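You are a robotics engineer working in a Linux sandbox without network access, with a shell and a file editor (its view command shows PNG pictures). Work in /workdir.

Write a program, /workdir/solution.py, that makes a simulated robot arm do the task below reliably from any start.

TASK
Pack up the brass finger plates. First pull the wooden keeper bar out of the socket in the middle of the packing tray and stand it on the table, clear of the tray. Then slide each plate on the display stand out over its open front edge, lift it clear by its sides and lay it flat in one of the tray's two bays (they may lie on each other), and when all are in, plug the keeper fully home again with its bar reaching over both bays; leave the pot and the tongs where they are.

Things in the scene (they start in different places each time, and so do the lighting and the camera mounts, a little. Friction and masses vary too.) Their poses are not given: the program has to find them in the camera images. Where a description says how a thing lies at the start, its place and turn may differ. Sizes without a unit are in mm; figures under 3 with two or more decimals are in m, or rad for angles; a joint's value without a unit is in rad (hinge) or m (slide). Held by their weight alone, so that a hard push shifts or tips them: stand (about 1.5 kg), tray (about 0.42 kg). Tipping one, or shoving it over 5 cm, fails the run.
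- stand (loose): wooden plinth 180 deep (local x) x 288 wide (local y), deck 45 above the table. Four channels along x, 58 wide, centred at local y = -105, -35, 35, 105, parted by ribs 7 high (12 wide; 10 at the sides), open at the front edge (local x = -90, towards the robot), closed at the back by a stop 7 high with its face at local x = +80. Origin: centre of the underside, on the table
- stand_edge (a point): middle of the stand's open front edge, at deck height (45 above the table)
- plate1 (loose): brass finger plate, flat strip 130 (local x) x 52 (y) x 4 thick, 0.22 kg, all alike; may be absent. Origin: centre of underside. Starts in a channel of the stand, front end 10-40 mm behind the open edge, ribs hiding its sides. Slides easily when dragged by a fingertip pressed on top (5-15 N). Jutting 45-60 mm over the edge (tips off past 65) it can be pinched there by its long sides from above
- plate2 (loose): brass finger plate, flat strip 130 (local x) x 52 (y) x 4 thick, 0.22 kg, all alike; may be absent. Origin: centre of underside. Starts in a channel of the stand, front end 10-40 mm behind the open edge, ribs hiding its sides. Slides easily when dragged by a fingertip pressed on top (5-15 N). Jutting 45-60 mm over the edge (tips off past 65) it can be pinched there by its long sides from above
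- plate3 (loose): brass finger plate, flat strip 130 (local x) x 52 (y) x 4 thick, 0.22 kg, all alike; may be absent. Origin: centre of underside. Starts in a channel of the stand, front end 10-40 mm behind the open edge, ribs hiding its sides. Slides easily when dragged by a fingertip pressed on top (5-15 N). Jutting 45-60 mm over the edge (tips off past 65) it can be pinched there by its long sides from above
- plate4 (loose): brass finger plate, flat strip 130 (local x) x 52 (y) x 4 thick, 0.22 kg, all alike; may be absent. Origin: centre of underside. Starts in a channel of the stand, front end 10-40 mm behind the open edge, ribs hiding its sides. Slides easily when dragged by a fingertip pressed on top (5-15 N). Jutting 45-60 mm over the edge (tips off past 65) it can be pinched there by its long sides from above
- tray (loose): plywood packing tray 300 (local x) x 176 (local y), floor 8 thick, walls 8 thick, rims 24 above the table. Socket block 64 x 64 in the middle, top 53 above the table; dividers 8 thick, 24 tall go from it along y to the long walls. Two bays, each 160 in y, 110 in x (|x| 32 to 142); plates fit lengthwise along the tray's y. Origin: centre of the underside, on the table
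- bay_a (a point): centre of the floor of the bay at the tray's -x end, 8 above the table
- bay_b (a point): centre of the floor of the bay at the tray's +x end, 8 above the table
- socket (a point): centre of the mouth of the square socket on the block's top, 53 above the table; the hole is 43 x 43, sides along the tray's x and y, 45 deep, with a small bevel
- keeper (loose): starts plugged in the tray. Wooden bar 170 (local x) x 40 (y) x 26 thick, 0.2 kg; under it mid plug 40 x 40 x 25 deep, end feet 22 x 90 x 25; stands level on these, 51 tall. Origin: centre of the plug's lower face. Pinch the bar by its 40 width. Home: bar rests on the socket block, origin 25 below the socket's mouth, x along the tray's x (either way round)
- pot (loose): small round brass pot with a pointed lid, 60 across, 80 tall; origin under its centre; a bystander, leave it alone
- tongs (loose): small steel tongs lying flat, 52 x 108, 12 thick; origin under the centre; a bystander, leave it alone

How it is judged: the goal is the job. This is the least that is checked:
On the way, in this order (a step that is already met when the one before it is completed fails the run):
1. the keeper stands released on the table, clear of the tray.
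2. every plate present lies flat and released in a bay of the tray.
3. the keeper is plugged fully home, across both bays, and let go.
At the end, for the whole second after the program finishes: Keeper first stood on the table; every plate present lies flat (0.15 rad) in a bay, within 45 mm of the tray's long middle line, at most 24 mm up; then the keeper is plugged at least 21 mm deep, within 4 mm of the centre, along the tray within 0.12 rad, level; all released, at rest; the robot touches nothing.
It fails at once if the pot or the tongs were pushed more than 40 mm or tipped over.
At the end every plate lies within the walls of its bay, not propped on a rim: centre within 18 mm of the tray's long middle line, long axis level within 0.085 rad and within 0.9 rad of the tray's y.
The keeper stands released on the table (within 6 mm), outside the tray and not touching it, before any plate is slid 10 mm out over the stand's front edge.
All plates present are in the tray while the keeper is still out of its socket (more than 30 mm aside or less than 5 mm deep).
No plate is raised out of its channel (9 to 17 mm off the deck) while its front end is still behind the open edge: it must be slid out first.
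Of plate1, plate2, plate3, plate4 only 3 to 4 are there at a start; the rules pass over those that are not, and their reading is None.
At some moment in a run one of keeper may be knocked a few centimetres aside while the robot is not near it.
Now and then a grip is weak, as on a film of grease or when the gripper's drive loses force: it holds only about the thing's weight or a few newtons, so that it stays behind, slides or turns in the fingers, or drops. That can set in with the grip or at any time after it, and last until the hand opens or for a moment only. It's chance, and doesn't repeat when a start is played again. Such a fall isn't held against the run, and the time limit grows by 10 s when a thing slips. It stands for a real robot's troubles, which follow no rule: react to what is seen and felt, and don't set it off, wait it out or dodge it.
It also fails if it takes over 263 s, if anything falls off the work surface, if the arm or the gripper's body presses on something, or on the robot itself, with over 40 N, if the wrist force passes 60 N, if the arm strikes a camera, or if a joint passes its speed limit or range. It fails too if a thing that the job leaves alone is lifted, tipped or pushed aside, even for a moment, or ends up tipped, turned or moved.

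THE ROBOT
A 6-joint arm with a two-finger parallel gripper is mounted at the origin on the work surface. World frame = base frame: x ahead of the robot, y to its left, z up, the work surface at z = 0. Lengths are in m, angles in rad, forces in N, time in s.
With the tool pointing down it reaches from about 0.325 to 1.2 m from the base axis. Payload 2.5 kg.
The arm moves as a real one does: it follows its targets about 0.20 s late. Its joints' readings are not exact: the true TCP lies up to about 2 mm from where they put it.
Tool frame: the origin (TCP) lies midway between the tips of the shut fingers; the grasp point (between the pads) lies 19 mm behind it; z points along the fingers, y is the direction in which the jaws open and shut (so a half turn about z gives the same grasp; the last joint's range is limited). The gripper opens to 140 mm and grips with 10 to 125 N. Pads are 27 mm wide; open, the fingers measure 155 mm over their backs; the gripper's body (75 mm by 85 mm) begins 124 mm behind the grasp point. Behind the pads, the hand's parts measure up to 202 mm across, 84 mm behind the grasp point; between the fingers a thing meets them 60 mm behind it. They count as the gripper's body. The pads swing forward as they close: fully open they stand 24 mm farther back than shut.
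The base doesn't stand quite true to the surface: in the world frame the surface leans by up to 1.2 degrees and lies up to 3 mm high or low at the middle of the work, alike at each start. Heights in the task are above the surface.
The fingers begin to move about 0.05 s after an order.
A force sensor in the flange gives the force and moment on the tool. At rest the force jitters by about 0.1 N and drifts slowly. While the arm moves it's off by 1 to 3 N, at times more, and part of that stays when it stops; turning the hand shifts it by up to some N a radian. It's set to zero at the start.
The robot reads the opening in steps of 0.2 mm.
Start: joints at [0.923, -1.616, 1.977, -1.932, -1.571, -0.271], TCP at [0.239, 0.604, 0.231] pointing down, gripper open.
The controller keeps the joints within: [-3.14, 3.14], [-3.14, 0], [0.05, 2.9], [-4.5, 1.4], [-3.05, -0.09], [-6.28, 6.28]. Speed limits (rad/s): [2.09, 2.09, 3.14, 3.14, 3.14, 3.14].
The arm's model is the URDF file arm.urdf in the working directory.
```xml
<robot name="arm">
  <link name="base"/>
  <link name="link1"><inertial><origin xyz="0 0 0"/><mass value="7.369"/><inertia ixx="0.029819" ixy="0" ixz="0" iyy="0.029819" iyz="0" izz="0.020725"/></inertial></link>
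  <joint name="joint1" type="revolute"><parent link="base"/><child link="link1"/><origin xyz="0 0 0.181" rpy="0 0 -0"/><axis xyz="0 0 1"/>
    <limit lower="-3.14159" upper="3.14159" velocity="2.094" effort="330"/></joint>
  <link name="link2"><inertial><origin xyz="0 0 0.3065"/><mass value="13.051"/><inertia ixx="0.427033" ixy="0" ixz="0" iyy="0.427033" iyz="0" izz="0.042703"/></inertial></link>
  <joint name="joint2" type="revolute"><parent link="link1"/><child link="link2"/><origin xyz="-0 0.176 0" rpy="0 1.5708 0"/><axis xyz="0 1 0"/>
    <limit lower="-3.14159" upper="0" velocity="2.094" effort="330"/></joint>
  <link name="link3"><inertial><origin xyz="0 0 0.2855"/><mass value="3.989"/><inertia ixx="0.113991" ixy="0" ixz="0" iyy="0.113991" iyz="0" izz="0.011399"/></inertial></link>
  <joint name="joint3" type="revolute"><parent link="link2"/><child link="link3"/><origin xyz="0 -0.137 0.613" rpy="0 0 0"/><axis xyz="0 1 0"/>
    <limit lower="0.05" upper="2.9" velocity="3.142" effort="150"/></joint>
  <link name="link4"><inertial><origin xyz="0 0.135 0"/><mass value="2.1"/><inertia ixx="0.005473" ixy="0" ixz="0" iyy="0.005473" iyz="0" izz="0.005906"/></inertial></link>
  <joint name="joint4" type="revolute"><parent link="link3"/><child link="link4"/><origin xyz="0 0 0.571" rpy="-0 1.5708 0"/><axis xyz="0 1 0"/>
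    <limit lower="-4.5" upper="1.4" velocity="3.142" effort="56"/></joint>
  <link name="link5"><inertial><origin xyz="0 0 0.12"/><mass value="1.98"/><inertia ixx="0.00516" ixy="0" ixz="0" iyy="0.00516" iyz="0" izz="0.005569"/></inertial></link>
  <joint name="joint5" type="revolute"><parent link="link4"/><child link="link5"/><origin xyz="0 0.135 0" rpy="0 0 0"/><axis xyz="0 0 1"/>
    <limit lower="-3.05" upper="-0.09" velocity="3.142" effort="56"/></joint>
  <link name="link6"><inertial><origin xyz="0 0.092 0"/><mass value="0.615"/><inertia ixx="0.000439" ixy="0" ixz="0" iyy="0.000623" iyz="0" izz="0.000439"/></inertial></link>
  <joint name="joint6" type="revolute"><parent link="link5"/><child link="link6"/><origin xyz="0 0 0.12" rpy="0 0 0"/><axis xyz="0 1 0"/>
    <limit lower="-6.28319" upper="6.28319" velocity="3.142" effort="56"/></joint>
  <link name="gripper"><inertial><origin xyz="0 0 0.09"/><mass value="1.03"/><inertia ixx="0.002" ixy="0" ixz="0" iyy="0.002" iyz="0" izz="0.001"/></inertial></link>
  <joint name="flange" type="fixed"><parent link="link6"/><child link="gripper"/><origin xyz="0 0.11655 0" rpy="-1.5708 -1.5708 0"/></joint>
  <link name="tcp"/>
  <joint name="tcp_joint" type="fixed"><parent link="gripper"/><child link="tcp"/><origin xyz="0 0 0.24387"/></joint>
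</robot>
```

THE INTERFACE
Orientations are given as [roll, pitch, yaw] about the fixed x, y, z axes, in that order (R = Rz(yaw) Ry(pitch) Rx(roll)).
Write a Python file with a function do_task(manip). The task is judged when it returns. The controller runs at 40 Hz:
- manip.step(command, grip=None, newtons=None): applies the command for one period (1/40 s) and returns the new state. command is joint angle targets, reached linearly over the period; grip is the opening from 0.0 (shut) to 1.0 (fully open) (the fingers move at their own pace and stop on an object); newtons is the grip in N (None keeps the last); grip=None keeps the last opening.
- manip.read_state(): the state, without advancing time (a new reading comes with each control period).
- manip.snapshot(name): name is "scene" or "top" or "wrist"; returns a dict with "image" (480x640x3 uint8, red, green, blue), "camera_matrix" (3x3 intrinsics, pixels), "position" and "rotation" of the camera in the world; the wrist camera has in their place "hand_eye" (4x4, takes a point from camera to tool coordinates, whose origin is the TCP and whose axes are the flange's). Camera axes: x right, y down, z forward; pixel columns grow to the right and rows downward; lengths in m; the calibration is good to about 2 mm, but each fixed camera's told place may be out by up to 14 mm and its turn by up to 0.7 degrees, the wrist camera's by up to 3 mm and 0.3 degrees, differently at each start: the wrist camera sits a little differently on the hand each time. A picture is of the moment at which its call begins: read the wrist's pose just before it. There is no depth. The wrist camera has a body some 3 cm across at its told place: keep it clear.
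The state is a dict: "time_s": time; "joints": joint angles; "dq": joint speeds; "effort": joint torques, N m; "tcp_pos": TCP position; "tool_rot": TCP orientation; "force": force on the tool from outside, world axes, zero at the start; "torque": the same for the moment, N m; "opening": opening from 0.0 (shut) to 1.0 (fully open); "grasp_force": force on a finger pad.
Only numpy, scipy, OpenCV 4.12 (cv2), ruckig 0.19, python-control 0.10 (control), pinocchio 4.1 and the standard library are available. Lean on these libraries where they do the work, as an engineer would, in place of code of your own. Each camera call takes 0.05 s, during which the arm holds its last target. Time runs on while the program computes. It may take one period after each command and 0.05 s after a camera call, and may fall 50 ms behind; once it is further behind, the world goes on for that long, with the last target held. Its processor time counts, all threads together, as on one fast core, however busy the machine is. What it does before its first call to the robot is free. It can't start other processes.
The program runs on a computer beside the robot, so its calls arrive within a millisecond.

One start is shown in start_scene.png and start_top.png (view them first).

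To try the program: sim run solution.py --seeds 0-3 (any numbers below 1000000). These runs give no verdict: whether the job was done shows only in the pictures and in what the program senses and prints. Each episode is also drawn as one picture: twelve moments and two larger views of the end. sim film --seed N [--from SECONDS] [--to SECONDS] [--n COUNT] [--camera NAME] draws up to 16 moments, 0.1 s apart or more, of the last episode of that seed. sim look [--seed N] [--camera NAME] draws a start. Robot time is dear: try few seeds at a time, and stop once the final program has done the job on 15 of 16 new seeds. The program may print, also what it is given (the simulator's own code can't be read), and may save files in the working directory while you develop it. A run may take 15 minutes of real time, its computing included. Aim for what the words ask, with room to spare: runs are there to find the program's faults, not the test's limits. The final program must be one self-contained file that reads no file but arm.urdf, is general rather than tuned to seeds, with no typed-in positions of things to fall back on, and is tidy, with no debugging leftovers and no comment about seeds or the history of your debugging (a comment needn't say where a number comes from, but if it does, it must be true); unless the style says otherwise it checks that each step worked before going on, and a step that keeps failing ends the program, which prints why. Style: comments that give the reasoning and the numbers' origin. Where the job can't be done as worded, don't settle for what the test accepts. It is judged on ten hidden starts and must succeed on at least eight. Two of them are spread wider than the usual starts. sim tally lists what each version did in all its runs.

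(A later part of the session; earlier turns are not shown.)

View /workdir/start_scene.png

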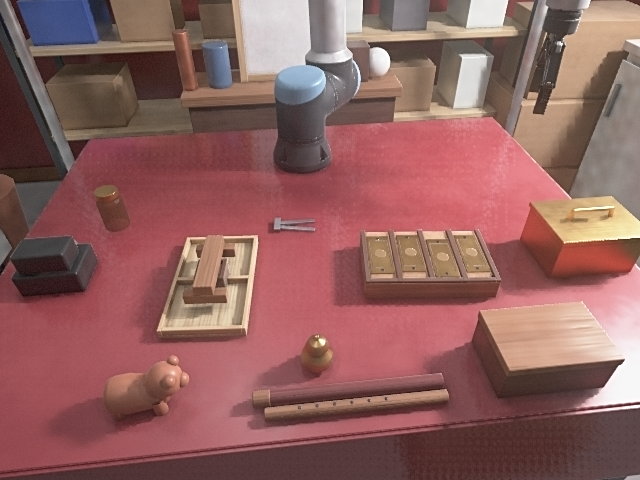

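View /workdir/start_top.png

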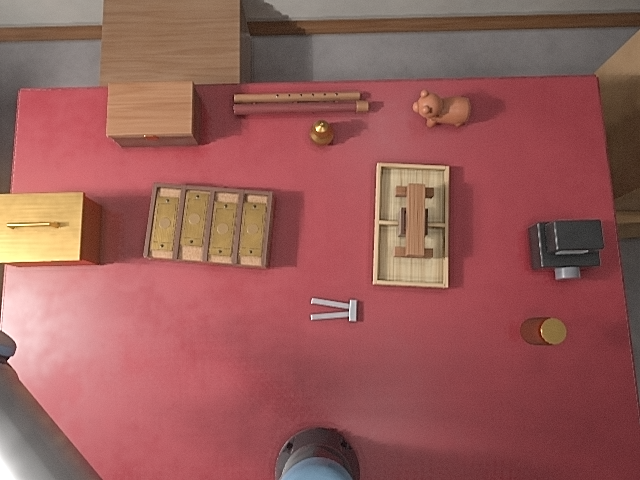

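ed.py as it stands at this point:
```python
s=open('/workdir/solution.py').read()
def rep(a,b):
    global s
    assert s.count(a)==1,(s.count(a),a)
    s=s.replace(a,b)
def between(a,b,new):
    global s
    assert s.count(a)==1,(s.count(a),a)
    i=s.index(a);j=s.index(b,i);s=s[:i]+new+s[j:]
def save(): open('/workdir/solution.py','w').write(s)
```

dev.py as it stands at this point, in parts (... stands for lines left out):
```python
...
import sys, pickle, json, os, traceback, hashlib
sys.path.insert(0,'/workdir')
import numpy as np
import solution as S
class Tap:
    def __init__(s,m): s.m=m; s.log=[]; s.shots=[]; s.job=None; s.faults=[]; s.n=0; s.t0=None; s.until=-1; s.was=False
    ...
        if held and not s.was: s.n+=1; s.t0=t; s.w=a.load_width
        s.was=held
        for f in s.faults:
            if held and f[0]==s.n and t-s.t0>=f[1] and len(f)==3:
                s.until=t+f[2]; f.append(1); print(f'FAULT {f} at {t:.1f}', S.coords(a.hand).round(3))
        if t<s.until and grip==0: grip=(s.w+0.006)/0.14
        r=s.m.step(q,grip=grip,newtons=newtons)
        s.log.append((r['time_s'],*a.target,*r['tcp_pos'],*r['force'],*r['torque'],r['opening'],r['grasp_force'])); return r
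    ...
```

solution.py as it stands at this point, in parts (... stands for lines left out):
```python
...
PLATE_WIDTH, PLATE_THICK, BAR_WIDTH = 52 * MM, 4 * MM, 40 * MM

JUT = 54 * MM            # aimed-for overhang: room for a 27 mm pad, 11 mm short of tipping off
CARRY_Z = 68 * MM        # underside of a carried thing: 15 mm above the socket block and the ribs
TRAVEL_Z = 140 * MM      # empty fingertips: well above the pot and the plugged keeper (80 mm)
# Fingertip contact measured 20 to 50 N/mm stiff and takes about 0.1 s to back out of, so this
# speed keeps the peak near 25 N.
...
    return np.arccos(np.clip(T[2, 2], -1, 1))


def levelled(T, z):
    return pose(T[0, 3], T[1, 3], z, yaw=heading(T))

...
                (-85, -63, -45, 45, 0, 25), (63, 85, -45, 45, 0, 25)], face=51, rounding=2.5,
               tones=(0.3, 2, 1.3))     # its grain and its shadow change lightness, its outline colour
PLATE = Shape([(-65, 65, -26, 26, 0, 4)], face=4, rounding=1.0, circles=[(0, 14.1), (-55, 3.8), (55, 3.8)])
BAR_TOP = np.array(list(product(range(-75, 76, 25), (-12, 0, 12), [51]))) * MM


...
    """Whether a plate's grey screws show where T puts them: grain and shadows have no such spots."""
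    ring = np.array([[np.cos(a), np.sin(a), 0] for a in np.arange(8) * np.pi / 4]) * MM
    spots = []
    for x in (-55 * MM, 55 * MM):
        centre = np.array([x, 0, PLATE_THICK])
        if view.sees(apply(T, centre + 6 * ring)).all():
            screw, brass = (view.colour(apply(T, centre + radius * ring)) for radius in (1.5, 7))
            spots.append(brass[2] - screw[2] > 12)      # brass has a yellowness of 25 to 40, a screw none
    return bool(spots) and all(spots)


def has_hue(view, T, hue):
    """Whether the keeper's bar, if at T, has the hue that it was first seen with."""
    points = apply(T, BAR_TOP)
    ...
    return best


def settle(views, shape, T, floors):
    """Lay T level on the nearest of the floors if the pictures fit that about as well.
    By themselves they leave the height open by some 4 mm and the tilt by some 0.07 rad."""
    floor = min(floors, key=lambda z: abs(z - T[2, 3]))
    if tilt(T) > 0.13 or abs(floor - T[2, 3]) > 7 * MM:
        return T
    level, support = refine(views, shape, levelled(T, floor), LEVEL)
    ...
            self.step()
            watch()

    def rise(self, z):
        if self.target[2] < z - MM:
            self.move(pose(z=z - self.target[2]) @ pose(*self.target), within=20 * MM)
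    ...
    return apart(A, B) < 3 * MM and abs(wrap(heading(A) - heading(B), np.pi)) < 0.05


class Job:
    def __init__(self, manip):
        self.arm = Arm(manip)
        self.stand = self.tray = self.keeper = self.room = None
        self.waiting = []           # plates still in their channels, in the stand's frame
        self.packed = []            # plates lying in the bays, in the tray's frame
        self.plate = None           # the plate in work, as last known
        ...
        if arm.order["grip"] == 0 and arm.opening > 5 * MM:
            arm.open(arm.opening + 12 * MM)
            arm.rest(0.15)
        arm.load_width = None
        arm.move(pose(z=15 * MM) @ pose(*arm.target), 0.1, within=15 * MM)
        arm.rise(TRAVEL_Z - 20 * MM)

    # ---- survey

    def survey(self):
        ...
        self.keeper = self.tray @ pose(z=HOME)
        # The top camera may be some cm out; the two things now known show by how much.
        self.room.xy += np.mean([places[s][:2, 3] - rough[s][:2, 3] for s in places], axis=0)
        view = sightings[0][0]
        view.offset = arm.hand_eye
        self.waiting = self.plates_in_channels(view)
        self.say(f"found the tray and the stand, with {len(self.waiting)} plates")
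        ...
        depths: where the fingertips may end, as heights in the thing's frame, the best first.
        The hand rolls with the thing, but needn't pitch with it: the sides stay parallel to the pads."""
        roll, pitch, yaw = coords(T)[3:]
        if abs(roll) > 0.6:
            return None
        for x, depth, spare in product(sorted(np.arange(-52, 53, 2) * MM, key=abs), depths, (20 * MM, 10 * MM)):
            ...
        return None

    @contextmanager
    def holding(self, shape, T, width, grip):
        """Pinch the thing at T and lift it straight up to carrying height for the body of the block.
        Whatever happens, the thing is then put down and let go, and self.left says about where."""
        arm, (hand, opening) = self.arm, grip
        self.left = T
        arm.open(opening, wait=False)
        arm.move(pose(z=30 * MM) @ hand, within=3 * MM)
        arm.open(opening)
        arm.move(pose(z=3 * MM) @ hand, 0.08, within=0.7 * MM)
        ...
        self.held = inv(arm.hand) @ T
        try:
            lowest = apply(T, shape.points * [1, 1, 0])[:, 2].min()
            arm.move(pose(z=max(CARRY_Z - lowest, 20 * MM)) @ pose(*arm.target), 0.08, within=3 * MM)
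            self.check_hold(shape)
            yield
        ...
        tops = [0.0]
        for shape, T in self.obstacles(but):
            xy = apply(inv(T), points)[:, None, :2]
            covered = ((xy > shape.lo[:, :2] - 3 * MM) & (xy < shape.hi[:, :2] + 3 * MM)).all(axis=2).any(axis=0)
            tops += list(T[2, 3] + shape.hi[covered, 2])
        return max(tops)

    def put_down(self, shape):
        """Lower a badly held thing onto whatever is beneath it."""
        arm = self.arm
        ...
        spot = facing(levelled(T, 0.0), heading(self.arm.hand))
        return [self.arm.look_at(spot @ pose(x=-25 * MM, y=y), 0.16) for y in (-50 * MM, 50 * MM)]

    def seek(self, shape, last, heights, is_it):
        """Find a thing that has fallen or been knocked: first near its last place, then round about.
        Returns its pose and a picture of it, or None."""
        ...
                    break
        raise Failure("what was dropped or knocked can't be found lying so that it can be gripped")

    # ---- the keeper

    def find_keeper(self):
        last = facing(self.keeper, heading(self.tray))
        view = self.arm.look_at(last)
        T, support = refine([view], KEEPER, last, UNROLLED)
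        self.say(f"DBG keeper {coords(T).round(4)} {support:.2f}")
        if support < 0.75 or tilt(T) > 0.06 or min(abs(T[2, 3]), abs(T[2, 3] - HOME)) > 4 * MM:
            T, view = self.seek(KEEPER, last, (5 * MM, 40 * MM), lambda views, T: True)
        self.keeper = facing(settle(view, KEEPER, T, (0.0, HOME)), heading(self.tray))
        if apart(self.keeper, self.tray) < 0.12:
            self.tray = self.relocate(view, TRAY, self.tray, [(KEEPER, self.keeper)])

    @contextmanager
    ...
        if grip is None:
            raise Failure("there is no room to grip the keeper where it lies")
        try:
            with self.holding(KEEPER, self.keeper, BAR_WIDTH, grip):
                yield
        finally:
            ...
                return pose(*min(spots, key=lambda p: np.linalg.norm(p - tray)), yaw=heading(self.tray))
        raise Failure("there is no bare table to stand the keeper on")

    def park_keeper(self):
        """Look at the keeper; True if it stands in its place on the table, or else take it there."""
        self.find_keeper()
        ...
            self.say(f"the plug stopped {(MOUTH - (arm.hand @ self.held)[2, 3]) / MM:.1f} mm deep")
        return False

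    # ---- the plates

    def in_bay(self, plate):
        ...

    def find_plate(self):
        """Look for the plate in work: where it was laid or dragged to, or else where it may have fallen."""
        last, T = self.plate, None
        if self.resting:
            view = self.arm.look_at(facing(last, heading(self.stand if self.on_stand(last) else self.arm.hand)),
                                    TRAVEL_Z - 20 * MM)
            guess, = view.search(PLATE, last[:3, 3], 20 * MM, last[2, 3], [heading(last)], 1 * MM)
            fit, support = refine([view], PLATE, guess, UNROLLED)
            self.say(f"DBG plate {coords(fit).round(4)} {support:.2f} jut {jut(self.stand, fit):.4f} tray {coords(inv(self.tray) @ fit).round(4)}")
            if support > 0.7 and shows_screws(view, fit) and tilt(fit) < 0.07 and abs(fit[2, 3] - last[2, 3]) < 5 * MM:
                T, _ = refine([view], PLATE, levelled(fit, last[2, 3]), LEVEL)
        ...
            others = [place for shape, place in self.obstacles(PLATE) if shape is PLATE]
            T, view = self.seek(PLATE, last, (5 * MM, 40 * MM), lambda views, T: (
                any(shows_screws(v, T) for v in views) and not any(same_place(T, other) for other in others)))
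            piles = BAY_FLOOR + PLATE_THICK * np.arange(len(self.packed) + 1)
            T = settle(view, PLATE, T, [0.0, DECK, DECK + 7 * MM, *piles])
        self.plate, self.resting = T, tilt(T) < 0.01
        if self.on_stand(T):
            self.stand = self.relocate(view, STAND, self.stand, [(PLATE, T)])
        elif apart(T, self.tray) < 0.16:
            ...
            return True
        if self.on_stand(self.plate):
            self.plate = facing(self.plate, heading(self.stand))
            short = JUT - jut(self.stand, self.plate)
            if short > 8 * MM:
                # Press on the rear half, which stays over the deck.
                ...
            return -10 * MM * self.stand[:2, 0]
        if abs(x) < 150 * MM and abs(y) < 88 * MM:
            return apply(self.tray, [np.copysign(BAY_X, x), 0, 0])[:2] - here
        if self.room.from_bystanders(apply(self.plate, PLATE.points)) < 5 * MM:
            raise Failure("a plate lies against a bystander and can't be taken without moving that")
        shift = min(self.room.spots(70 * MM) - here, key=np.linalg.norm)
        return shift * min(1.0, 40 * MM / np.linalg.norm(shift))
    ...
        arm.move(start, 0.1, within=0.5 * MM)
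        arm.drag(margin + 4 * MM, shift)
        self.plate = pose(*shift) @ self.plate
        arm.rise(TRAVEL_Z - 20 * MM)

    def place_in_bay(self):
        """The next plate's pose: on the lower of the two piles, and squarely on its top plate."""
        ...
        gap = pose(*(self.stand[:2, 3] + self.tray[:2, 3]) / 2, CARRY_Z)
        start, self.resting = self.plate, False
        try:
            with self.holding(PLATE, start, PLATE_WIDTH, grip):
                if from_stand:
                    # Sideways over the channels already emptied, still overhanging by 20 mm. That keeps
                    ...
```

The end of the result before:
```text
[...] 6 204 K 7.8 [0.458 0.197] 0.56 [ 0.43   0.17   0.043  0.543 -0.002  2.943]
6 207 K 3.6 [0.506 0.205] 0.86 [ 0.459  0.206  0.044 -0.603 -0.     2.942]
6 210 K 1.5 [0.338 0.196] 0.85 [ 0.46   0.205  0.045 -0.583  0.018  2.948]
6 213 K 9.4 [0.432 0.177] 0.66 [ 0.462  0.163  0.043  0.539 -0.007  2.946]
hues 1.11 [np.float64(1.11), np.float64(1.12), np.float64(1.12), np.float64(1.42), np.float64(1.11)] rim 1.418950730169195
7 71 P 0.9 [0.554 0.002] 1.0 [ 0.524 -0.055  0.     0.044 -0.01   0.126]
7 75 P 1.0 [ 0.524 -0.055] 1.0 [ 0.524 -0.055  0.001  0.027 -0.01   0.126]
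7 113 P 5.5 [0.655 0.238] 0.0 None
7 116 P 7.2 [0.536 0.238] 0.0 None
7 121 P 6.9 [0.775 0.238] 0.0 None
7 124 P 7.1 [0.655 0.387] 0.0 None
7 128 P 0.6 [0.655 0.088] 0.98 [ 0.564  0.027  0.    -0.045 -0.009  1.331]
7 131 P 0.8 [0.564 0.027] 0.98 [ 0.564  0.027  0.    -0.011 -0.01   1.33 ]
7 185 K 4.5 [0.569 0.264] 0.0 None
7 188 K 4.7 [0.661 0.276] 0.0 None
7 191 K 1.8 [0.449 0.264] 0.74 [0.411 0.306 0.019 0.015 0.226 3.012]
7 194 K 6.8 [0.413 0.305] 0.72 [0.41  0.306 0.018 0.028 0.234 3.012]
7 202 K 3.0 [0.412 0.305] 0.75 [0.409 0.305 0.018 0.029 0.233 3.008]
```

```bash
cd /workdir; python3 - <<'E'
from ed import *
between("def jut(","class Job:","")
rep("def has_hue(",'''def looks_same(view, A, B):
    """Whether plates at A and B would show their screws at the same spots of the picture."""
    a, b = (view.project(apply(T, SCREWS)) for T in (A, facing(B, heading(A))))
    return np.linalg.norm(a - b, axis=1).max() < 5


def has_hue(''')
rep("""    for x in (-55 * MM, 55 * MM):
        centre = np.array([x, 0, PLATE_THICK])
""","    for centre in SCREWS:\n")
rep("BAR_TOP = np","SCREWS = np.array([[-55, 0, 4], [55, 0, 4]]) * MM\nBAR_TOP = np")
rep("CARRY_Z = 68 * MM        # underside of a carried thing: 15 mm above the socket block and the ribs\n",
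"""CARRY_Z = 68 * MM        # underside of a carried plate: 15 mm above the socket block and the ribs
KEEPER_Z = 76 * MM       # the keeper's: it clears the block even after sliding the grip's 19 mm
""")
between("    def seek(self","    # ---- the keeper",'''    def seek(self, shape, last, floors, is_it):
        """Find a thing that has fallen or been knocked: first near its last place, then round about.
        Returns its pose and a picture of it."""
        known = self.obstacles(shape)
        for shift in ((0, 0), (-0.08, 0), (0.08, 0), (0, 0.12), (0, -0.12)):
            spot = pose(*shift) @ levelled(last, 0.0)
            if np.linalg.norm(spot[:2, 3]) < 0.37:      # too near the base to look down on
                continue
            views = self.two_views(spot)
            T, support = hunt(views, shape, spot[:3, 3], known, is_it)
            if support > 0.6 and (apart(T, spot) > 60 * MM or support < 0.7):
                views = self.two_views(T)
                T, support = refine(views, shape, T, FREE, reaches=(8, 5, 3, 2))
            self.say(f"DBG sought {None if T is None else coords(T).round(4)} {support:.2f}")
            if support > 0.68:      # wrong fits were seen to reach 0.66
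                return settle(views, shape, T, floors), views[-1]
        raise Failure("what was dropped or knocked can't be found lying right side up")

''')
between("    def find_keeper(self","        if apart(self.keeper, self.tray) < 0.12",'''    def find_keeper(self):
        last, floors = facing(self.keeper, heading(self.tray)), (0.0, HOME)
        view = self.arm.look_at(last)
        T, support = refine([view], KEEPER, last, UNROLLED)
        self.say(f"DBG keeper {coords(T).round(4)} {support:.2f}")
        T = settle([view], KEEPER, T, floors)
        if support < 0.7 or not is_level(T):
            T, view = self.seek(KEEPER, last, floors, lambda view, T: has_hue(view, T, self.keeper_hue))
        self.keeper = facing(T, heading(self.tray))
''')
rep("def levelled(",'''def is_level(T):
    """True of the poses that settle() or a level fit has put on a known surface."""
    return tilt(T) < 1e-4


def levelled(''')
rep("        view = sightings[0][0]\n","        self.keeper_hue = sightings[-1][0].hue(apply(self.keeper, BAR_TOP))\n        self.parking = self.parking_place()\n        view = sightings[0][0]\n")
rep("        self.stand = self.tray = self.keeper = self.room = None\n","""        self.stand = self.tray = self.keeper = self.parking = None      # poses on the table
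        self.room = self.keeper_hue = None
        self.seated = False         # whether the keeper has been felt to be fully in its socket
""")
rep("def holding(self, shape, T, width, grip):","def holding(self, shape, T, width, grip, height):")
rep("straight up to carrying height for","straight up to height for")
rep("max(CARRY_Z - lowest","max(height - lowest")
rep("arm.move(pose(z=30 * MM) @ hand, within=3 * MM)","arm.move(hand @ pose(z=35 * MM), within=3 * MM)")
rep("BAR_WIDTH, grip):","BAR_WIDTH, grip, KEEPER_Z):")
rep("PLATE_WIDTH, grip):","PLATE_WIDTH, grip, CARRY_Z):")
rep("abs(roll) > 0.6","abs(roll) > 0.7")
between("    def park_keeper","    # ---- the plates",'''    def stand_keeper(self):
        """Take the held keeper to its place on the table."""
        self.carry(KEEPER, levelled(self.parking, KEEPER_Z))
        self.carry(KEEPER, levelled(self.parking, 25 * MM), 0.15)
        self.arm.move(levelled(self.parking, 5 * MM) @ inv(self.held), 0.05)
        if not self.arm.feel(12 * MM):
            raise Mishap("the keeper didn't meet the table")

    def park_keeper(self):
        """Look at the keeper; True if it stands in its place on the table, or else take it there."""
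        self.find_keeper()
        if is_level(self.keeper) and self.keeper[2, 3] < MM and apart(self.keeper, self.parking) < 30 * MM:
            self.say("the keeper stands on the table")
            return True
        with self.holding_keeper():
            self.stand_keeper()
        return False

    def insert_keeper(self):
        """Lower the held keeper into the socket; return whether it went fully in."""
        arm = self.arm
        self.carry(KEEPER, self.tray @ pose(z=KEEPER_Z))
        # Tray and keeper in one picture: what error the camera has left is the same for both.
        arm.rest(0.2)
        view = arm.wrist_view()
        seen, _ = refine([view], KEEPER, view.mount @ self.held, LEVEL, reaches=(3, 2))
        self.held = inv(view.mount) @ seen
        self.tray = self.relocate(view, TRAY, self.tray, [(KEEPER, seen)])
        # The plug has 1.5 mm of play each way, so tries 3 mm apart leave no gap between them.
        for x, y in np.array([(0, 0), (0, 3), (0, -3), (3, 0), (-3, 0)]) * MM:
            arm.move(self.tray @ pose(x, y, MOUTH + 4 * MM) @ inv(self.held), 0.05, within=0.3 * MM)
            # 8 N lets the bevel nudge the loose tray into line before this counts as a stop.
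            stopped = arm.feel(MOUTH - HOME + 10 * MM, limit=8.0)
            depth = MOUTH - (arm.hand @ self.held)[2, 3]
            self.say(f"the plug went {depth / MM:.1f} mm deep")
            if depth > 22 * MM:
                self.seated = stopped and arm.grips_firmly
                return True
            arm.move(pose(z=depth + 5 * MM) @ pose(*arm.target), 0.05)
            self.check_hold(KEEPER)
        arm.move(pose(z=KEEPER_Z - MOUTH) @ pose(*arm.target), 0.05)
        return False

    def feel_if_seated(self):
        """Press on the bar with shut fingertips: that tells its height far better than a picture."""
        arm, top = self.arm, HOME + KEEPER.face
        arm.open(0.0)
        arm.move(levelled(self.keeper, top + 9 * MM), 0.15)
        self.seated = arm.feel(12 * MM, limit=6.0) and arm.hand[2, 3] < top + 2 * MM
        arm.rise(TRAVEL_Z)
        return self.seated

    def plug_keeper(self):
        """Look at the keeper; True if it is home, or else plug it in."""
        self.find_keeper()
        x, y, z, _, _, yaw = coords(inv(self.tray) @ self.keeper)
        self.say(f"DBG home {x:.4f} {y:.4f} {z:.4f} {yaw:.3f} {tilt(self.keeper):.3f}")
        if is_level(self.keeper) and abs(z - HOME) < MM and np.hypot(x, y) < 3.5 * MM and abs(yaw) < 0.1:
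            if self.seated or self.feel_if_seated():
                return True
        self.seated = False
        with self.holding_keeper():
            if not self.insert_keeper():
                self.stand_keeper()     # standing on its feet it is sure to be gripped level next time
        return False

''')
between("            self.say(f\"DBG plate","        if self.on_stand(T):",'''            self.say(f"DBG plate {coords(fit).round(4)} {support:.2f} stand x {(inv(self.stand) @ fit)[0, 3]:.4f} tray {coords(inv(self.tray) @ fit).round(4)}")
            fit = settle([view], PLATE, fit, [last[2, 3]])
            if support > 0.7 and is_level(fit) and is_it(view, fit):
                T = fit
        if T is None:
            piles = BAY_FLOOR + PLATE_THICK * np.arange(len(self.packed) + 1)
            floors = piles if apart(last, self.tray) < 0.1 else []
            T, view = self.seek(PLATE, last, self.floors_under, is_it)
        self.plate, self.resting = T, is_level(T)
''')
rep("""            piles = BAY_FLOOR + PLATE_THICK * np.arange(len(self.packed) + 1)
            floors = piles if apart(last, self.tray) < 0.1 else []
            T, view = self.seek(PLATE, last, self.floors_under, is_it)
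""","            T, view = self.seek(PLATE, last, is_it)\n")
rep("        last, T = self.plate, None\n","""        last, T = self.plate, None
        others = [place for shape, place in self.obstacles(PLATE) if shape is PLATE]

        def is_it(view, fit):
            return shows_screws(view, fit) and not any(looks_same(view, fit, other) for other in others)

""")
rep("settle([view], PLATE, fit, [last[2, 3]])","settle([view], PLATE, fit, last[2, 3])")
rep("def seek(self, shape, last, floors, is_it):","def seek(self, shape, last, is_it):")
rep("settle(views, shape, T, floors), views[-1]","settle(views, shape, T, self.floor_under(shape, T)), views[-1]")
rep("last, floors = facing(self.keeper, heading(self.tray)), (0.0, HOME)","last = facing(self.keeper, heading(self.tray))")
rep("settle([view], KEEPER, T, floors)","settle([view], KEEPER, T, self.floor_under(KEEPER, T))")
rep("self.seek(KEEPER, last, floors, ","self.seek(KEEPER, last, ")
between("def settle(","    if tilt(T) > 0.13",'''def settle(views, shape, T, floor):
    """Lay T level at the floor's height if the pictures fit that about as well.
    By themselves they leave the height open by some 4 mm and the tilt by some 0.1 rad."""
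''')
rep("    def put_down(self",'''    def floor_under(self, shape, T):
        """The height at which the thing would rest if it lay level at T's place."""
        if shape is KEEPER and apart(T, self.tray) < 6 * MM:
            return HOME
        # Leaving out the outer 5 mm keeps a rib or a wall that it only lies against from counting.
        inner = shape.points - 5 * MM * shape.normals
        return self.ground_under(apply(T, inner), shape)

    def put_down(self''')
rep("(xy > shape.lo[:, :2] - 3 * MM) & (xy < shape.hi[:, :2] + 3 * MM)","(xy > shape.lo[:, :2] - 2 * MM) & (xy < shape.hi[:, :2] + 2 * MM)")
rep("short = JUT - jut(self.stand, self.plate)","short = (inv(self.stand) @ self.plate)[0, 3] - (EDGE + 65 * MM - JUT)")
rep("if self.room.from_bystanders(apply(self.plate, PLATE.points)) < 5 * MM:","if not self.resting and self.room.from_bystanders(apply(self.plate, PLATE.points)) < 5 * MM:")
rep("a plate lies against a bystander and","a plate lies on a bystander and")
rep("""        arm.load_width = None
        arm.move(pose(z=15 * MM) @ pose(*arm.target), 0.1, within=15 * MM)
""","""        arm.withdraw()
""")
rep("    def rise(self",'''    def withdraw(self):
        """Back off 15 mm along the fingers. The force isn't watched: leaving a contact changes it too."""
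        self.load_width = None
        for target in self._course(pose(*self.target) @ pose(z=15 * MM), 0.1):
            self.step(target)

    def rise(self''')
rep("        arm.rise(TRAVEL_Z - 20 * MM)\n\n    def place_in_bay","        arm.withdraw()\n\n    def place_in_bay")
save()
s=open('dev.py').read()
s=s.replace("and len(f)==3","and len(f)==4").replace("s.until=t+f[2];","s.until=t+f[2]; s.gap=f[3];").replace("grip=(s.w+0.006)/0.14","grip=s.gap/140")
open('dev.py','w').write(s)
E
cat > data/faults.json <<'E'
{"8":[[1,1.5,0.3,47],[3,1.2,9,51.7],[5,4.9,0.3,58]],
 "9":[[2,0.45,9,51.7],[4,4.7,9,51.7],[6,1.3,0.3,58]],
 "10":[[3,5.1,0.3,58],[4,2.2,9,51.7],[7,2.3,0.3,47],[6,2.3,0.3,58]]}
E
python3 -c "import solution" && time sim run dev.py --seeds 3,6,10 | grep -v -e "DBG reloc"
```

```text
seed 3: ran (180.17 s, 13.67 s of it while the program computed)
  peaks (forces smoothed over 0.04 s; joint_speed as a share of its limit): {'wrist_N': 23.55, 'joint_speed': 0.67}
  printed:
    LOG 10
    [ 35.3 s] found the tray and the stand, with 4 plates
    [ 37.5 s] DBG keeper [ 0.5663  0.2648  0.029   0.     -0.0054  0.0887] 0.85
    [ 42.1 s] DBG hold [ 0.     -0.0001 -0.0303 -0.0001 -0.0069 -0.0036] 0.98
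    [ 44.1 s] DBG hold [ 0.     -0.0001 -0.0304 -0.0001 -0.0059 -0.0028] 0.98
    [ 45.0 s] DBG hold [ 0.0001 -0.0001 -0.0303 -0.0001 -0.0063 -0.0032] 0.97
    [ 49.6 s] DBG keeper [ 0.2984  0.4662 -0.0009  0.     -0.0028  0.1094] 0.81
    [ 49.6 s] the keeper stands on the table
    [ 52.2 s] DBG plate [ 0.5276 -0.1504  0.0435  0.     -0.0077  0.1573] 0.95 stand x -0.0081 tray [-0.0788 -0.4091  0.0435  0.     -0.0077  0.0584]
    [ 61.1 s] DBG plate [ 0.4582 -0.1607  0.0437  0.     -0.0036  0.1561] 0.97 stand x -0.0782 tray [-0.1489 -0.4125  0.0437  0.     -0.0036  0.0572]
    [ 65.3 s] DBG hold [ 0.0299 -0.0002  0.0041  0.0004 -0.0008  0.0005] 0.94
    [ 68.5 s] DBG hold [ 0.0301 -0.0001  0.0044  0.0004  0.0071 -0.0013] 0.87
    [ 70.2 s] DBG hold [ 0.0301 -0.0001  0.0051  0.0004 -0.0056 -0.0018] 0.93
    [ 74.4 s] DBG plate [ 0.4793  0.2514  0.0086 -0.     -0.0357  1.6681] 0.98 stand x -0.0001 tray [-0.0872 -0.0045  0.0086 -0.     -0.0357  1.5693]
    [ 74.4 s] plate 1 lies in its bay
    [ 76.5 s] DBG plate [ 0.5492 -0.2183  0.0451  0.     -0.0119  0.1551] 0.99 stand x 0.0038 tray [-0.0644 -0.479   0.0451  0.     -0.0119  0.0559]
    [ 85.7 s] DBG plate [ 0.4678 -0.2304  0.0451  0.     -0.0091  0.1541] 0.98 stand x -0.0782 tray [-0.1466 -0.483   0.0451  0.     -0.0091  0.0549]
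    [ 89.9 s] DBG hold [ 0.03   -0.0001  0.0048  0.0005 -0.0048  0.0014] 0.96
    [ 93.3 s] DBG hold [ 0.03   -0.0001  0.0048  0.0005  0.0031  0.    ] 0.96
    FAULT [3, 5.1, 0.3, 58, 1] at 94.4 [ 0.62   0.139  0.063 -0.    -0.     1.669]
    [ 95.1 s] packing plate 2: it slipped out of the fingers; looking again
    [ 98.3 s] DBG sought [ 0.6324  0.2075  0.0214 -0.0221  0.1801  1.6293] 0.97
    [103.6 s] DBG hold [-0.0013 -0.0002  0.005  -0.0004  0.1776 -0.0019] 0.96
    [104.6 s] DBG hold [-0.0012 -0.0001  0.0054  0.0001  0.1688  0.0009] 0.94
    FAULT [4, 2.2, 9, 51.7, 1] at 104.8 [ 0.652  0.271  0.063  0.    -0.179  1.672]
    [109.3 s] DBG plate [ 0.6528  0.2693  0.011   0.     -0.0492  1.6647] 0.91 stand x 0.1740 tray [ 0.087  -0.004   0.011   0.     -0.0492  1.5655]
    [109.3 s] plate 2 lies in its bay
    [111.6 s] DBG plate [ 0.5513 -0.289   0.0445  0.     -0.0065  0.1255] 0.98 stand x -0.0040 tray [-0.0695 -0.5494  0.0445  0.     -0.0065  0.0262]
    [121.5 s] DBG plate [ 0.4776 -0.3001  0.0446 -0.     -0.0057  0.124 ] 0.99 stand x -0.0783 tray [-0.144  -0.5531  0.0446 -0.     -0.0057  0.0247]
    [125.7 s] DBG hold [ 0.0299 -0.0001  0.0045  0.0003 -0.0017  0.0013] 0.96
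    [129.4 s] DBG hold [ 0.03   -0.0001  0.0048  0.0003  0.0033 -0.0006] 0.92
    [131.1 s] DBG hold [ 0.03   -0.0002  0.0056  0.0003 -0.0167 -0.0018] 0.98
    [135.3 s] DBG plate [ 0.4783  0.26    0.0158  0.0001 -0.0524  1.6683] 0.97 stand x -0.0003 tray [-0.0877  0.0042  0.0158  0.0001 -0.0524  1.569 ]
    [135.3 s] plate 3 lies in its bay
    [137.8 s] DBG plate [ 0.5585 -0.3579  0.0442  0.     -0.0062  0.1415] 0.99 stand x -0.0063 tray [-0.0691 -0.6189  0.0442  0.     -0.0062  0.0421]
    [146.7 s] DBG plate [ 0.4868 -0.3686  0.0438 -0.      0.0007  0.1397] 0.99 stand x -0.0785 tray [-0.1416 -0.6224  0.0438 -0.      0.0007  0.0403]
    [151.0 s] DBG hold [ 0.0279 -0.0001  0.0041  0.0005 -0.0014  0.0016] 0.95
    FAULT [6, 2.3, 0.3, 58, 1] at 152.7 [ 0.458 -0.121  0.063 -0.     0.     0.148]
    [153.4 s] packing plate 4: it slipped out of the fingers; looking again
    [156.6 s] DBG sought None 0.00
    [161.0 s] DBG sought None 0.00
    [166.5 s] DBG sought None 0.00
    [171.8 s] DBG sought None 0.00
    [177.0 s] DBG sought None 0.00
    [177.0 s] stopped: what was dropped or knocked can't be found lying right side up
seed 6: ran (196.93 s, 5.96 s of it while the program computed)
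  peaks (forces smoothed over 0.04 s; joint_speed as a share of its limit): {'wrist_N': 41.78, 'joint_speed': 0.64}
  printed:
    LOG 9
    [ 34.9 s] found the tray and the stand, with 3 plates
    [ 37.3 s] DBG keeper [ 0.4897  0.3615  0.0286 -0.      0.0089  0.2303] 0.65
    [ 39.5 s] DBG sought [ 0.4898  0.3611  0.0288 -0.0115  0.0061  0.2298] 0.78
    [ 45.9 s] DBG hold [ 0.     -0.0001 -0.03    0.0001 -0.0052 -0.0129] 0.84
    [ 47.1 s] DBG hold [ 0.0018  0.     -0.032   0.0007 -0.0145 -0.0785] 0.83
    [ 50.5 s] standing the keeper on the table: the hand met something; looking again
    [ 52.6 s] DBG keeper [ 0.4263  0.459   0.0239 -0.0016 -0.039   0.176 ] 0.23
    [ 54.9 s] DBG sought [ 0.4274  0.4552  0.0168 -0.3368 -0.0258  0.1611] 0.84
    FAULT [2, 0.45, 9, 51.7, 1] at 59.5 [ 0.425  0.465  0.06  -0.337  0.001  0.161]
    [ 60.3 s] DBG hold [-0.0047 -0.0015 -0.0281 -0.0012  0.1073 -0.0039] 0.28
    [ 60.3 s] DBG hold [-0.0141 -0.0025 -0.0128  0.007   0.2691  0.0214] 0.39
    [ 65.0 s] standing the keeper on the table: it moved in the fingers; looking again
    [ 67.5 s] DBG keeper [ 0.4277  0.4534  0.0184 -0.3374 -0.0261  0.1922] 0.83
    [ 69.7 s] DBG sought [ 0.4279  0.4525  0.0174 -0.3679 -0.0164  0.1935] 0.85
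    [ 75.5 s] DBG hold [ 0.0005 -0.0002 -0.0315 -0.0004 -0.0136 -0.0072] 0.80
    [ 76.1 s] DBG hold [-0.     -0.0002 -0.0315 -0.0002  0.0021 -0.0238] 0.77
    [ 82.9 s] standing the keeper on the table: the hand met something; looking again
    [ 85.4 s] DBG keeper [ 0.425   0.4545  0.0166 -0.359  -0.0317  0.1593] 0.75
    [ 87.6 s] DBG sought [ 0.4247  0.4554  0.0167 -0.3319 -0.0259  0.1597] 0.86
    [ 93.1 s] DBG hold [-0.     -0.0001 -0.0326 -0.0003 -0.0061 -0.0137] 0.86
    [ 93.7 s] DBG hold [-0.0035 -0.0002 -0.0356 -0.0072  0.0751 -0.0392] 0.77
    FAULT [4, 4.7, 9, 51.7, 1] at 96.5 [ 0.418  0.471  0.077 -0.314  0.002  0.164]
    [100.4 s] standing the keeper on the table: the hand met something; looking again
    [102.8 s] DBG keeper [ 0.4172  0.4596  0.0148 -0.3228 -0.0325  0.0926] 0.74
    [105.0 s] DBG sought [ 0.4176  0.4612  0.0155 -0.2771 -0.0436  0.0911] 0.83
    [110.8 s] DBG hold [ 0.0001 -0.     -0.0319 -0.0003 -0.0136 -0.0137] 0.81
    [117.5 s] standing the keeper on the table: the hand met something; looking again
    [120.0 s] DBG keeper [ 0.4167  0.4612  0.0158 -0.2777 -0.0468  0.0909] 0.82
    [122.2 s] DBG sought [ 0.4167  0.4613  0.0154 -0.2767 -0.043   0.0904] 0.82
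    FAULT [6, 1.3, 0.3, 58, 1] at 127.5 [ 0.414  0.469  0.118 -0.278  0.002  0.09 ]
    [127.7 s] DBG hold [-0.003  -0.0033 -0.0264 -0.0029  0.001  -0.0136] 0.23
    [128.3 s] standing the keeper on the table: it slipped out of the fingers; looking again
    [129.8 s] DBG keeper [-526.0875  -47.3107  -22.4152   -0.2769   -0.0468    0.0869] 0.00
    [132.0 s] DBG sought [ 0.4102  0.4585  0.016  -0.2662 -0.0576  0.0442] 0.84
    [137.6 s] DBG hold [ 0.0018 -0.     -0.0311 -0.0005 -0.0511 -0.0146] 0.86
    [138.2 s] DBG hold [ 0.0011 -0.0001 -0.0325  0.0009 -0.0199 -0.0389] 0.85
    [145.0 s] standing the keeper on the table: the hand met something; looking again
    [147.3 s] DBG keeper [ 0.4044  0.4594  0.0083 -0.2551  0.0195  0.0208] 0.42
    [149.6 s] DBG sought [ 0.4089  0.4673  0.013  -0.0141 -0.1605  0.0405] 0.84
    [154.9 s] DBG hold [ 0.0051 -0.0002 -0.03    0.0002 -0.1655 -0.0063] 0.89
    [161.2 s] standing the keeper on the table: the hand met something; looking again
    [163.3 s] DBG keeper [ 0.4085  0.4671  0.0136 -0.016  -0.1669  0.0471] 0.82
    [165.6 s] DBG sought [ 0.4084  0.4672  0.0129 -0.0117 -0.1583  0.0456] 0.83
    [170.9 s] DBG hold [ 0.0049 -0.0001 -0.0302  0.0008 -0.1627 -0.0089] 0.87
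    [177.2 s] standing the keeper on the table: the hand met something; looking again
    [179.3 s] DBG keeper [ 0.4081  0.4668  0.0138 -0.0126 -0.1678  0.0469] 0.78
    [181.5 s] DBG sought [ 0.408   0.4667  0.0129 -0.0139 -0.1579  0.0472] 0.83
    [186.9 s] DBG hold [ 0.005  -0.0002 -0.03    0.0003 -0.1637 -0.0066] 0.90
    [187.5 s] DBG hold [ 0.0055 -0.0002 -0.0301  0.0031 -0.1638 -0.0239] 0.94
    [194.3 s] standing the keeper on the table: the hand met something; looking again
    [195.6 s] stopped: standing the keeper on the table keeps failing: the hand met something
seed 10: ran (216.84 s, 3.39 s of it while the program computed)
  peaks (forces smoothed over 0.04 s; joint_speed as a share of its limit): {'wrist_N': 15.93, 'joint_speed': 0.43}
  printed:
    LOG 8
    [ 37.4 s] found the tray and the stand, with 4 plates
    [ 39.7 s] DBG keeper [ 0.5554 -0.2523  0.0288 -0.     -0.0048 -0.0863] 0.84
    [ 44.3 s] DBG hold [ 0.     -0.0001 -0.0303  0.0004 -0.0044 -0.0038] 0.94
    FAULT [1, 1.5, 0.3, 47, 1] at 44.9 [ 0.575 -0.288  0.107  0.     0.    -0.085]
    [ 45.6 s] standing the keeper on the table: it slipped out of the fingers; looking again
    [ 46.8 s] DBG keeper [ 0.626  -0.3824  0.0762  0.0004  0.0005 -0.0868] 0.00
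    [ 51.8 s] DBG sought [ 0.5839 -0.4366 -0.0003  0.0018  0.006   2.9624] 0.80
    [ 57.0 s] DBG hold [ 0.0003 -0.0002 -0.0313  0.0006 -0.0082 -0.0031] 0.95
    [ 58.2 s] DBG hold [ 0.0002 -0.0002 -0.0313  0.0005 -0.0067 -0.0029] 0.94
    [ 59.1 s] DBG hold [ 0.0003 -0.0002 -0.0312  0.0005 -0.0088 -0.0023] 0.92
    [ 63.5 s] DBG keeper [ 0.7014 -0.5225  0.0006  0.0002 -0.0052 -0.0765] 0.90
    [ 63.5 s] the keeper stands on the table
    [ 66.2 s] DBG plate [ 0.5614  0.1446  0.0446  0.     -0.0119 -0.0621] 0.98 stand x -0.0021 tray [-0.0258  0.3954  0.0446  0.     -0.0119  0.0193]
    [ 75.2 s] DBG plate [ 0.4856  0.1493  0.0449  0.     -0.006  -0.0621] 0.99 stand x -0.0779 tray [-0.1018  0.3939  0.0449  0.     -0.006   0.0193]
    [ 79.4 s] DBG hold [ 0.0278 -0.0002  0.0044 -0.     -0.001   0.0008] 0.95
    FAULT [3, 1.2, 9, 51.7, 1] at 80.0 [ 0.481  0.121  0.063  0.    -0.    -0.063]
    [ 82.6 s] DBG hold [ 0.0178 -0.0005 -0.0206 -0.0105  0.759  -0.0151] 0.92
    [ 82.8 s] DBG hold [ 0.0175 -0.0005 -0.0188 -0.0099  0.7508 -0.0142] 0.89
    [ 86.4 s] packing plate 1: it moved in the fingers; looking again
    [ 90.2 s] DBG sought [ 0.5653  0.0247  0.0003  0.0294 -0.0063  1.4808] 1.00
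    [ 95.5 s] DBG hold [-0.0008 -0.0001 -0.0006 -0.0008  0.017  -0.0025] 0.99
    [ 96.3 s] DBG hold [-0.0008 -0.0001 -0.0005 -0.0008  0.0127 -0.0032] 0.98
    [ 98.0 s] DBG hold [-0.0009 -0.0002 -0.0007 -0.0008  0.0125 -0.0053] 0.94
    [102.5 s] DBG plate [ 0.4682 -0.2482  0.006   0.      0.0244 -1.6478] 0.93 stand x -0.0713 tray [-0.0868 -0.0038  0.006   0.      0.0244 -1.5664]
    [102.5 s] plate 1 lies in its bay
    [104.6 s] DBG plate [ 0.5663  0.2138  0.0451 -0.     -0.0144 -0.0747] 0.98 stand x -0.0022 tray [-0.0267  0.4643  0.0451 -0.     -0.0144  0.0071]
    [113.6 s] DBG plate [ 0.4903  0.2187  0.0451  0.     -0.0041 -0.0756] 0.98 stand x -0.0778 tray [-0.1028  0.463   0.0451  0.     -0.0041  0.0062]
    [117.7 s] DBG hold [ 0.0279 -0.0002  0.0046 -0.0001  0.0003  0.0013] 0.95
    [121.2 s] DBG hold [ 0.028  -0.0002  0.0041 -0.0001  0.0159  0.0011] 1.00
    FAULT [5, 4.9, 0.3, 58, 1] at 122.0 [ 0.595 -0.068  0.063 -0.    -0.    -1.653]
    [122.7 s] packing plate 2: it slipped out of the fingers; looking again
    [128.6 s] DBG sought [ 0.605  -0.1387  0.0164  0.0037  0.2577  1.4555] 0.97
    [133.7 s] DBG hold [-0.0012 -0.0001  0.0036 -0.0005 -0.2455 -0.0011] 0.99
    [134.9 s] DBG hold [-0.0009 -0.0002  0.0046  0.0001 -0.2534 -0.0034] 1.00
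    [139.6 s] DBG plate [ 0.6416 -0.2635  0.0062  0.      0.0315 -1.6499] 0.95 stand x 0.1023 tray [ 0.0868 -0.0044  0.0062  0.      0.0315 -1.568 ]
    [139.6 s] plate 2 lies in its bay
    [141.9 s] DBG plate [ 0.5674  0.2843  0.046  -0.     -0.0203 -0.0558] 0.96 stand x -0.0057 tray [-0.0312  0.5354  0.046  -0.     -0.0203  0.0254]
    [150.8 s] DBG plate [ 0.495   0.2891  0.0459  0.     -0.0114 -0.0563] 0.96 stand x -0.0777 tray [-0.1038  0.5343  0.0459  0.     -0.0114  0.0248]
    [155.2 s] DBG hold [ 0.028  -0.0003  0.005  -0.0002 -0.0031  0.0008] 0.95
    [158.9 s] DBG hold [ 0.028  -0.0002  0.0044 -0.0002  0.0135  0.0014] 0.99
    [160.6 s] DBG hold [ 0.028  -0.0003  0.0044 -0.0002  0.0128 -0.0008] 0.99
    [164.8 s] DBG plate [ 0.4688 -0.2405  0.0099 -0.      0.04   -1.654 ] 1.00 stand x -0.0723 tray [-0.087   0.0044  0.0099 -0.      0.04   -1.5728]
    [164.8 s] plate 3 lies in its bay
    [167.2 s] DBG plate [ 0.5712  0.3529  0.0445 -0.     -0.015  -0.0673] 0.99 stand x -0.0066 tray [-0.0332  0.6034  0.0445 -0.     -0.015   0.0146]
    [176.1 s] DBG plate [ 0.499   0.3577  0.0444 -0.     -0.0049 -0.0671] 0.99 stand x -0.0782 tray [-0.1056  0.6023  0.0444 -0.     -0.0049  0.0148]
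    [180.3 s] DBG hold [ 0.0277 -0.0003  0.0043 -0.0002 -0.0038  0.0011] 0.96
    [184.3 s] DBG hold [ 0.0278 -0.0002  0.0036 -0.0002  0.0204  0.0011] 0.98
    [186.1 s] DBG hold [ 0.0279 -0.0003  0.0042 -0.0002  0.0096 -0.0031] 0.96
    [190.2 s] DBG plate [ 0.642  -0.2541  0.0088 -0.      0.0414 -1.6515] 0.99 stand x 0.1009 tray [ 0.0869  0.0043  0.0088 -0.      0.0414 -1.5696]
    [190.2 s] plate 4 lies in its bay
    [195.3 s] DBG keeper [ 0.7015 -0.5215  0.0095  0.     -0.0487 -0.0849] 0.00
    [199.9 s] DBG sought [ 0.729  -0.4552 -0.0001 -0.0009  0.0005  3.0648] 0.88
    [199.9 s] DBG home 0.1897 -0.1885 0.0000 0.004 0.000
    [205.1 s] DBG hold [ 0.0002 -0.0001 -0.0313  0.0004 -0.0088 -0.0042] 0.94
    [206.8 s] DBG hold [ 0.0001 -0.0001 -0.0315  0.0004 -0.0033 -0.0055] 0.96
    [213.3 s] the plug went 24.0 mm deep
    [215.4 s] DBG keeper [ 0.5554 -0.252   0.0296 -0.0003 -0.0117 -0.0744] 0.82
    [215.4 s] DBG home 0.0001 -0.0002 0.0280 0.006 0.000
    [215.4 s] done: 4 plates packed and the keeper is home
seed 3 drawn, picture: /workdir/pics/film_14_3.png
seed 6 drawn, picture: /workdir/pics/film_14_6.png
seed 10 drawn, picture: /workdir/pics/film_14_10.png
3 run

real	7m26.571s
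user	0m0.071s
sys	0m0.018s
```

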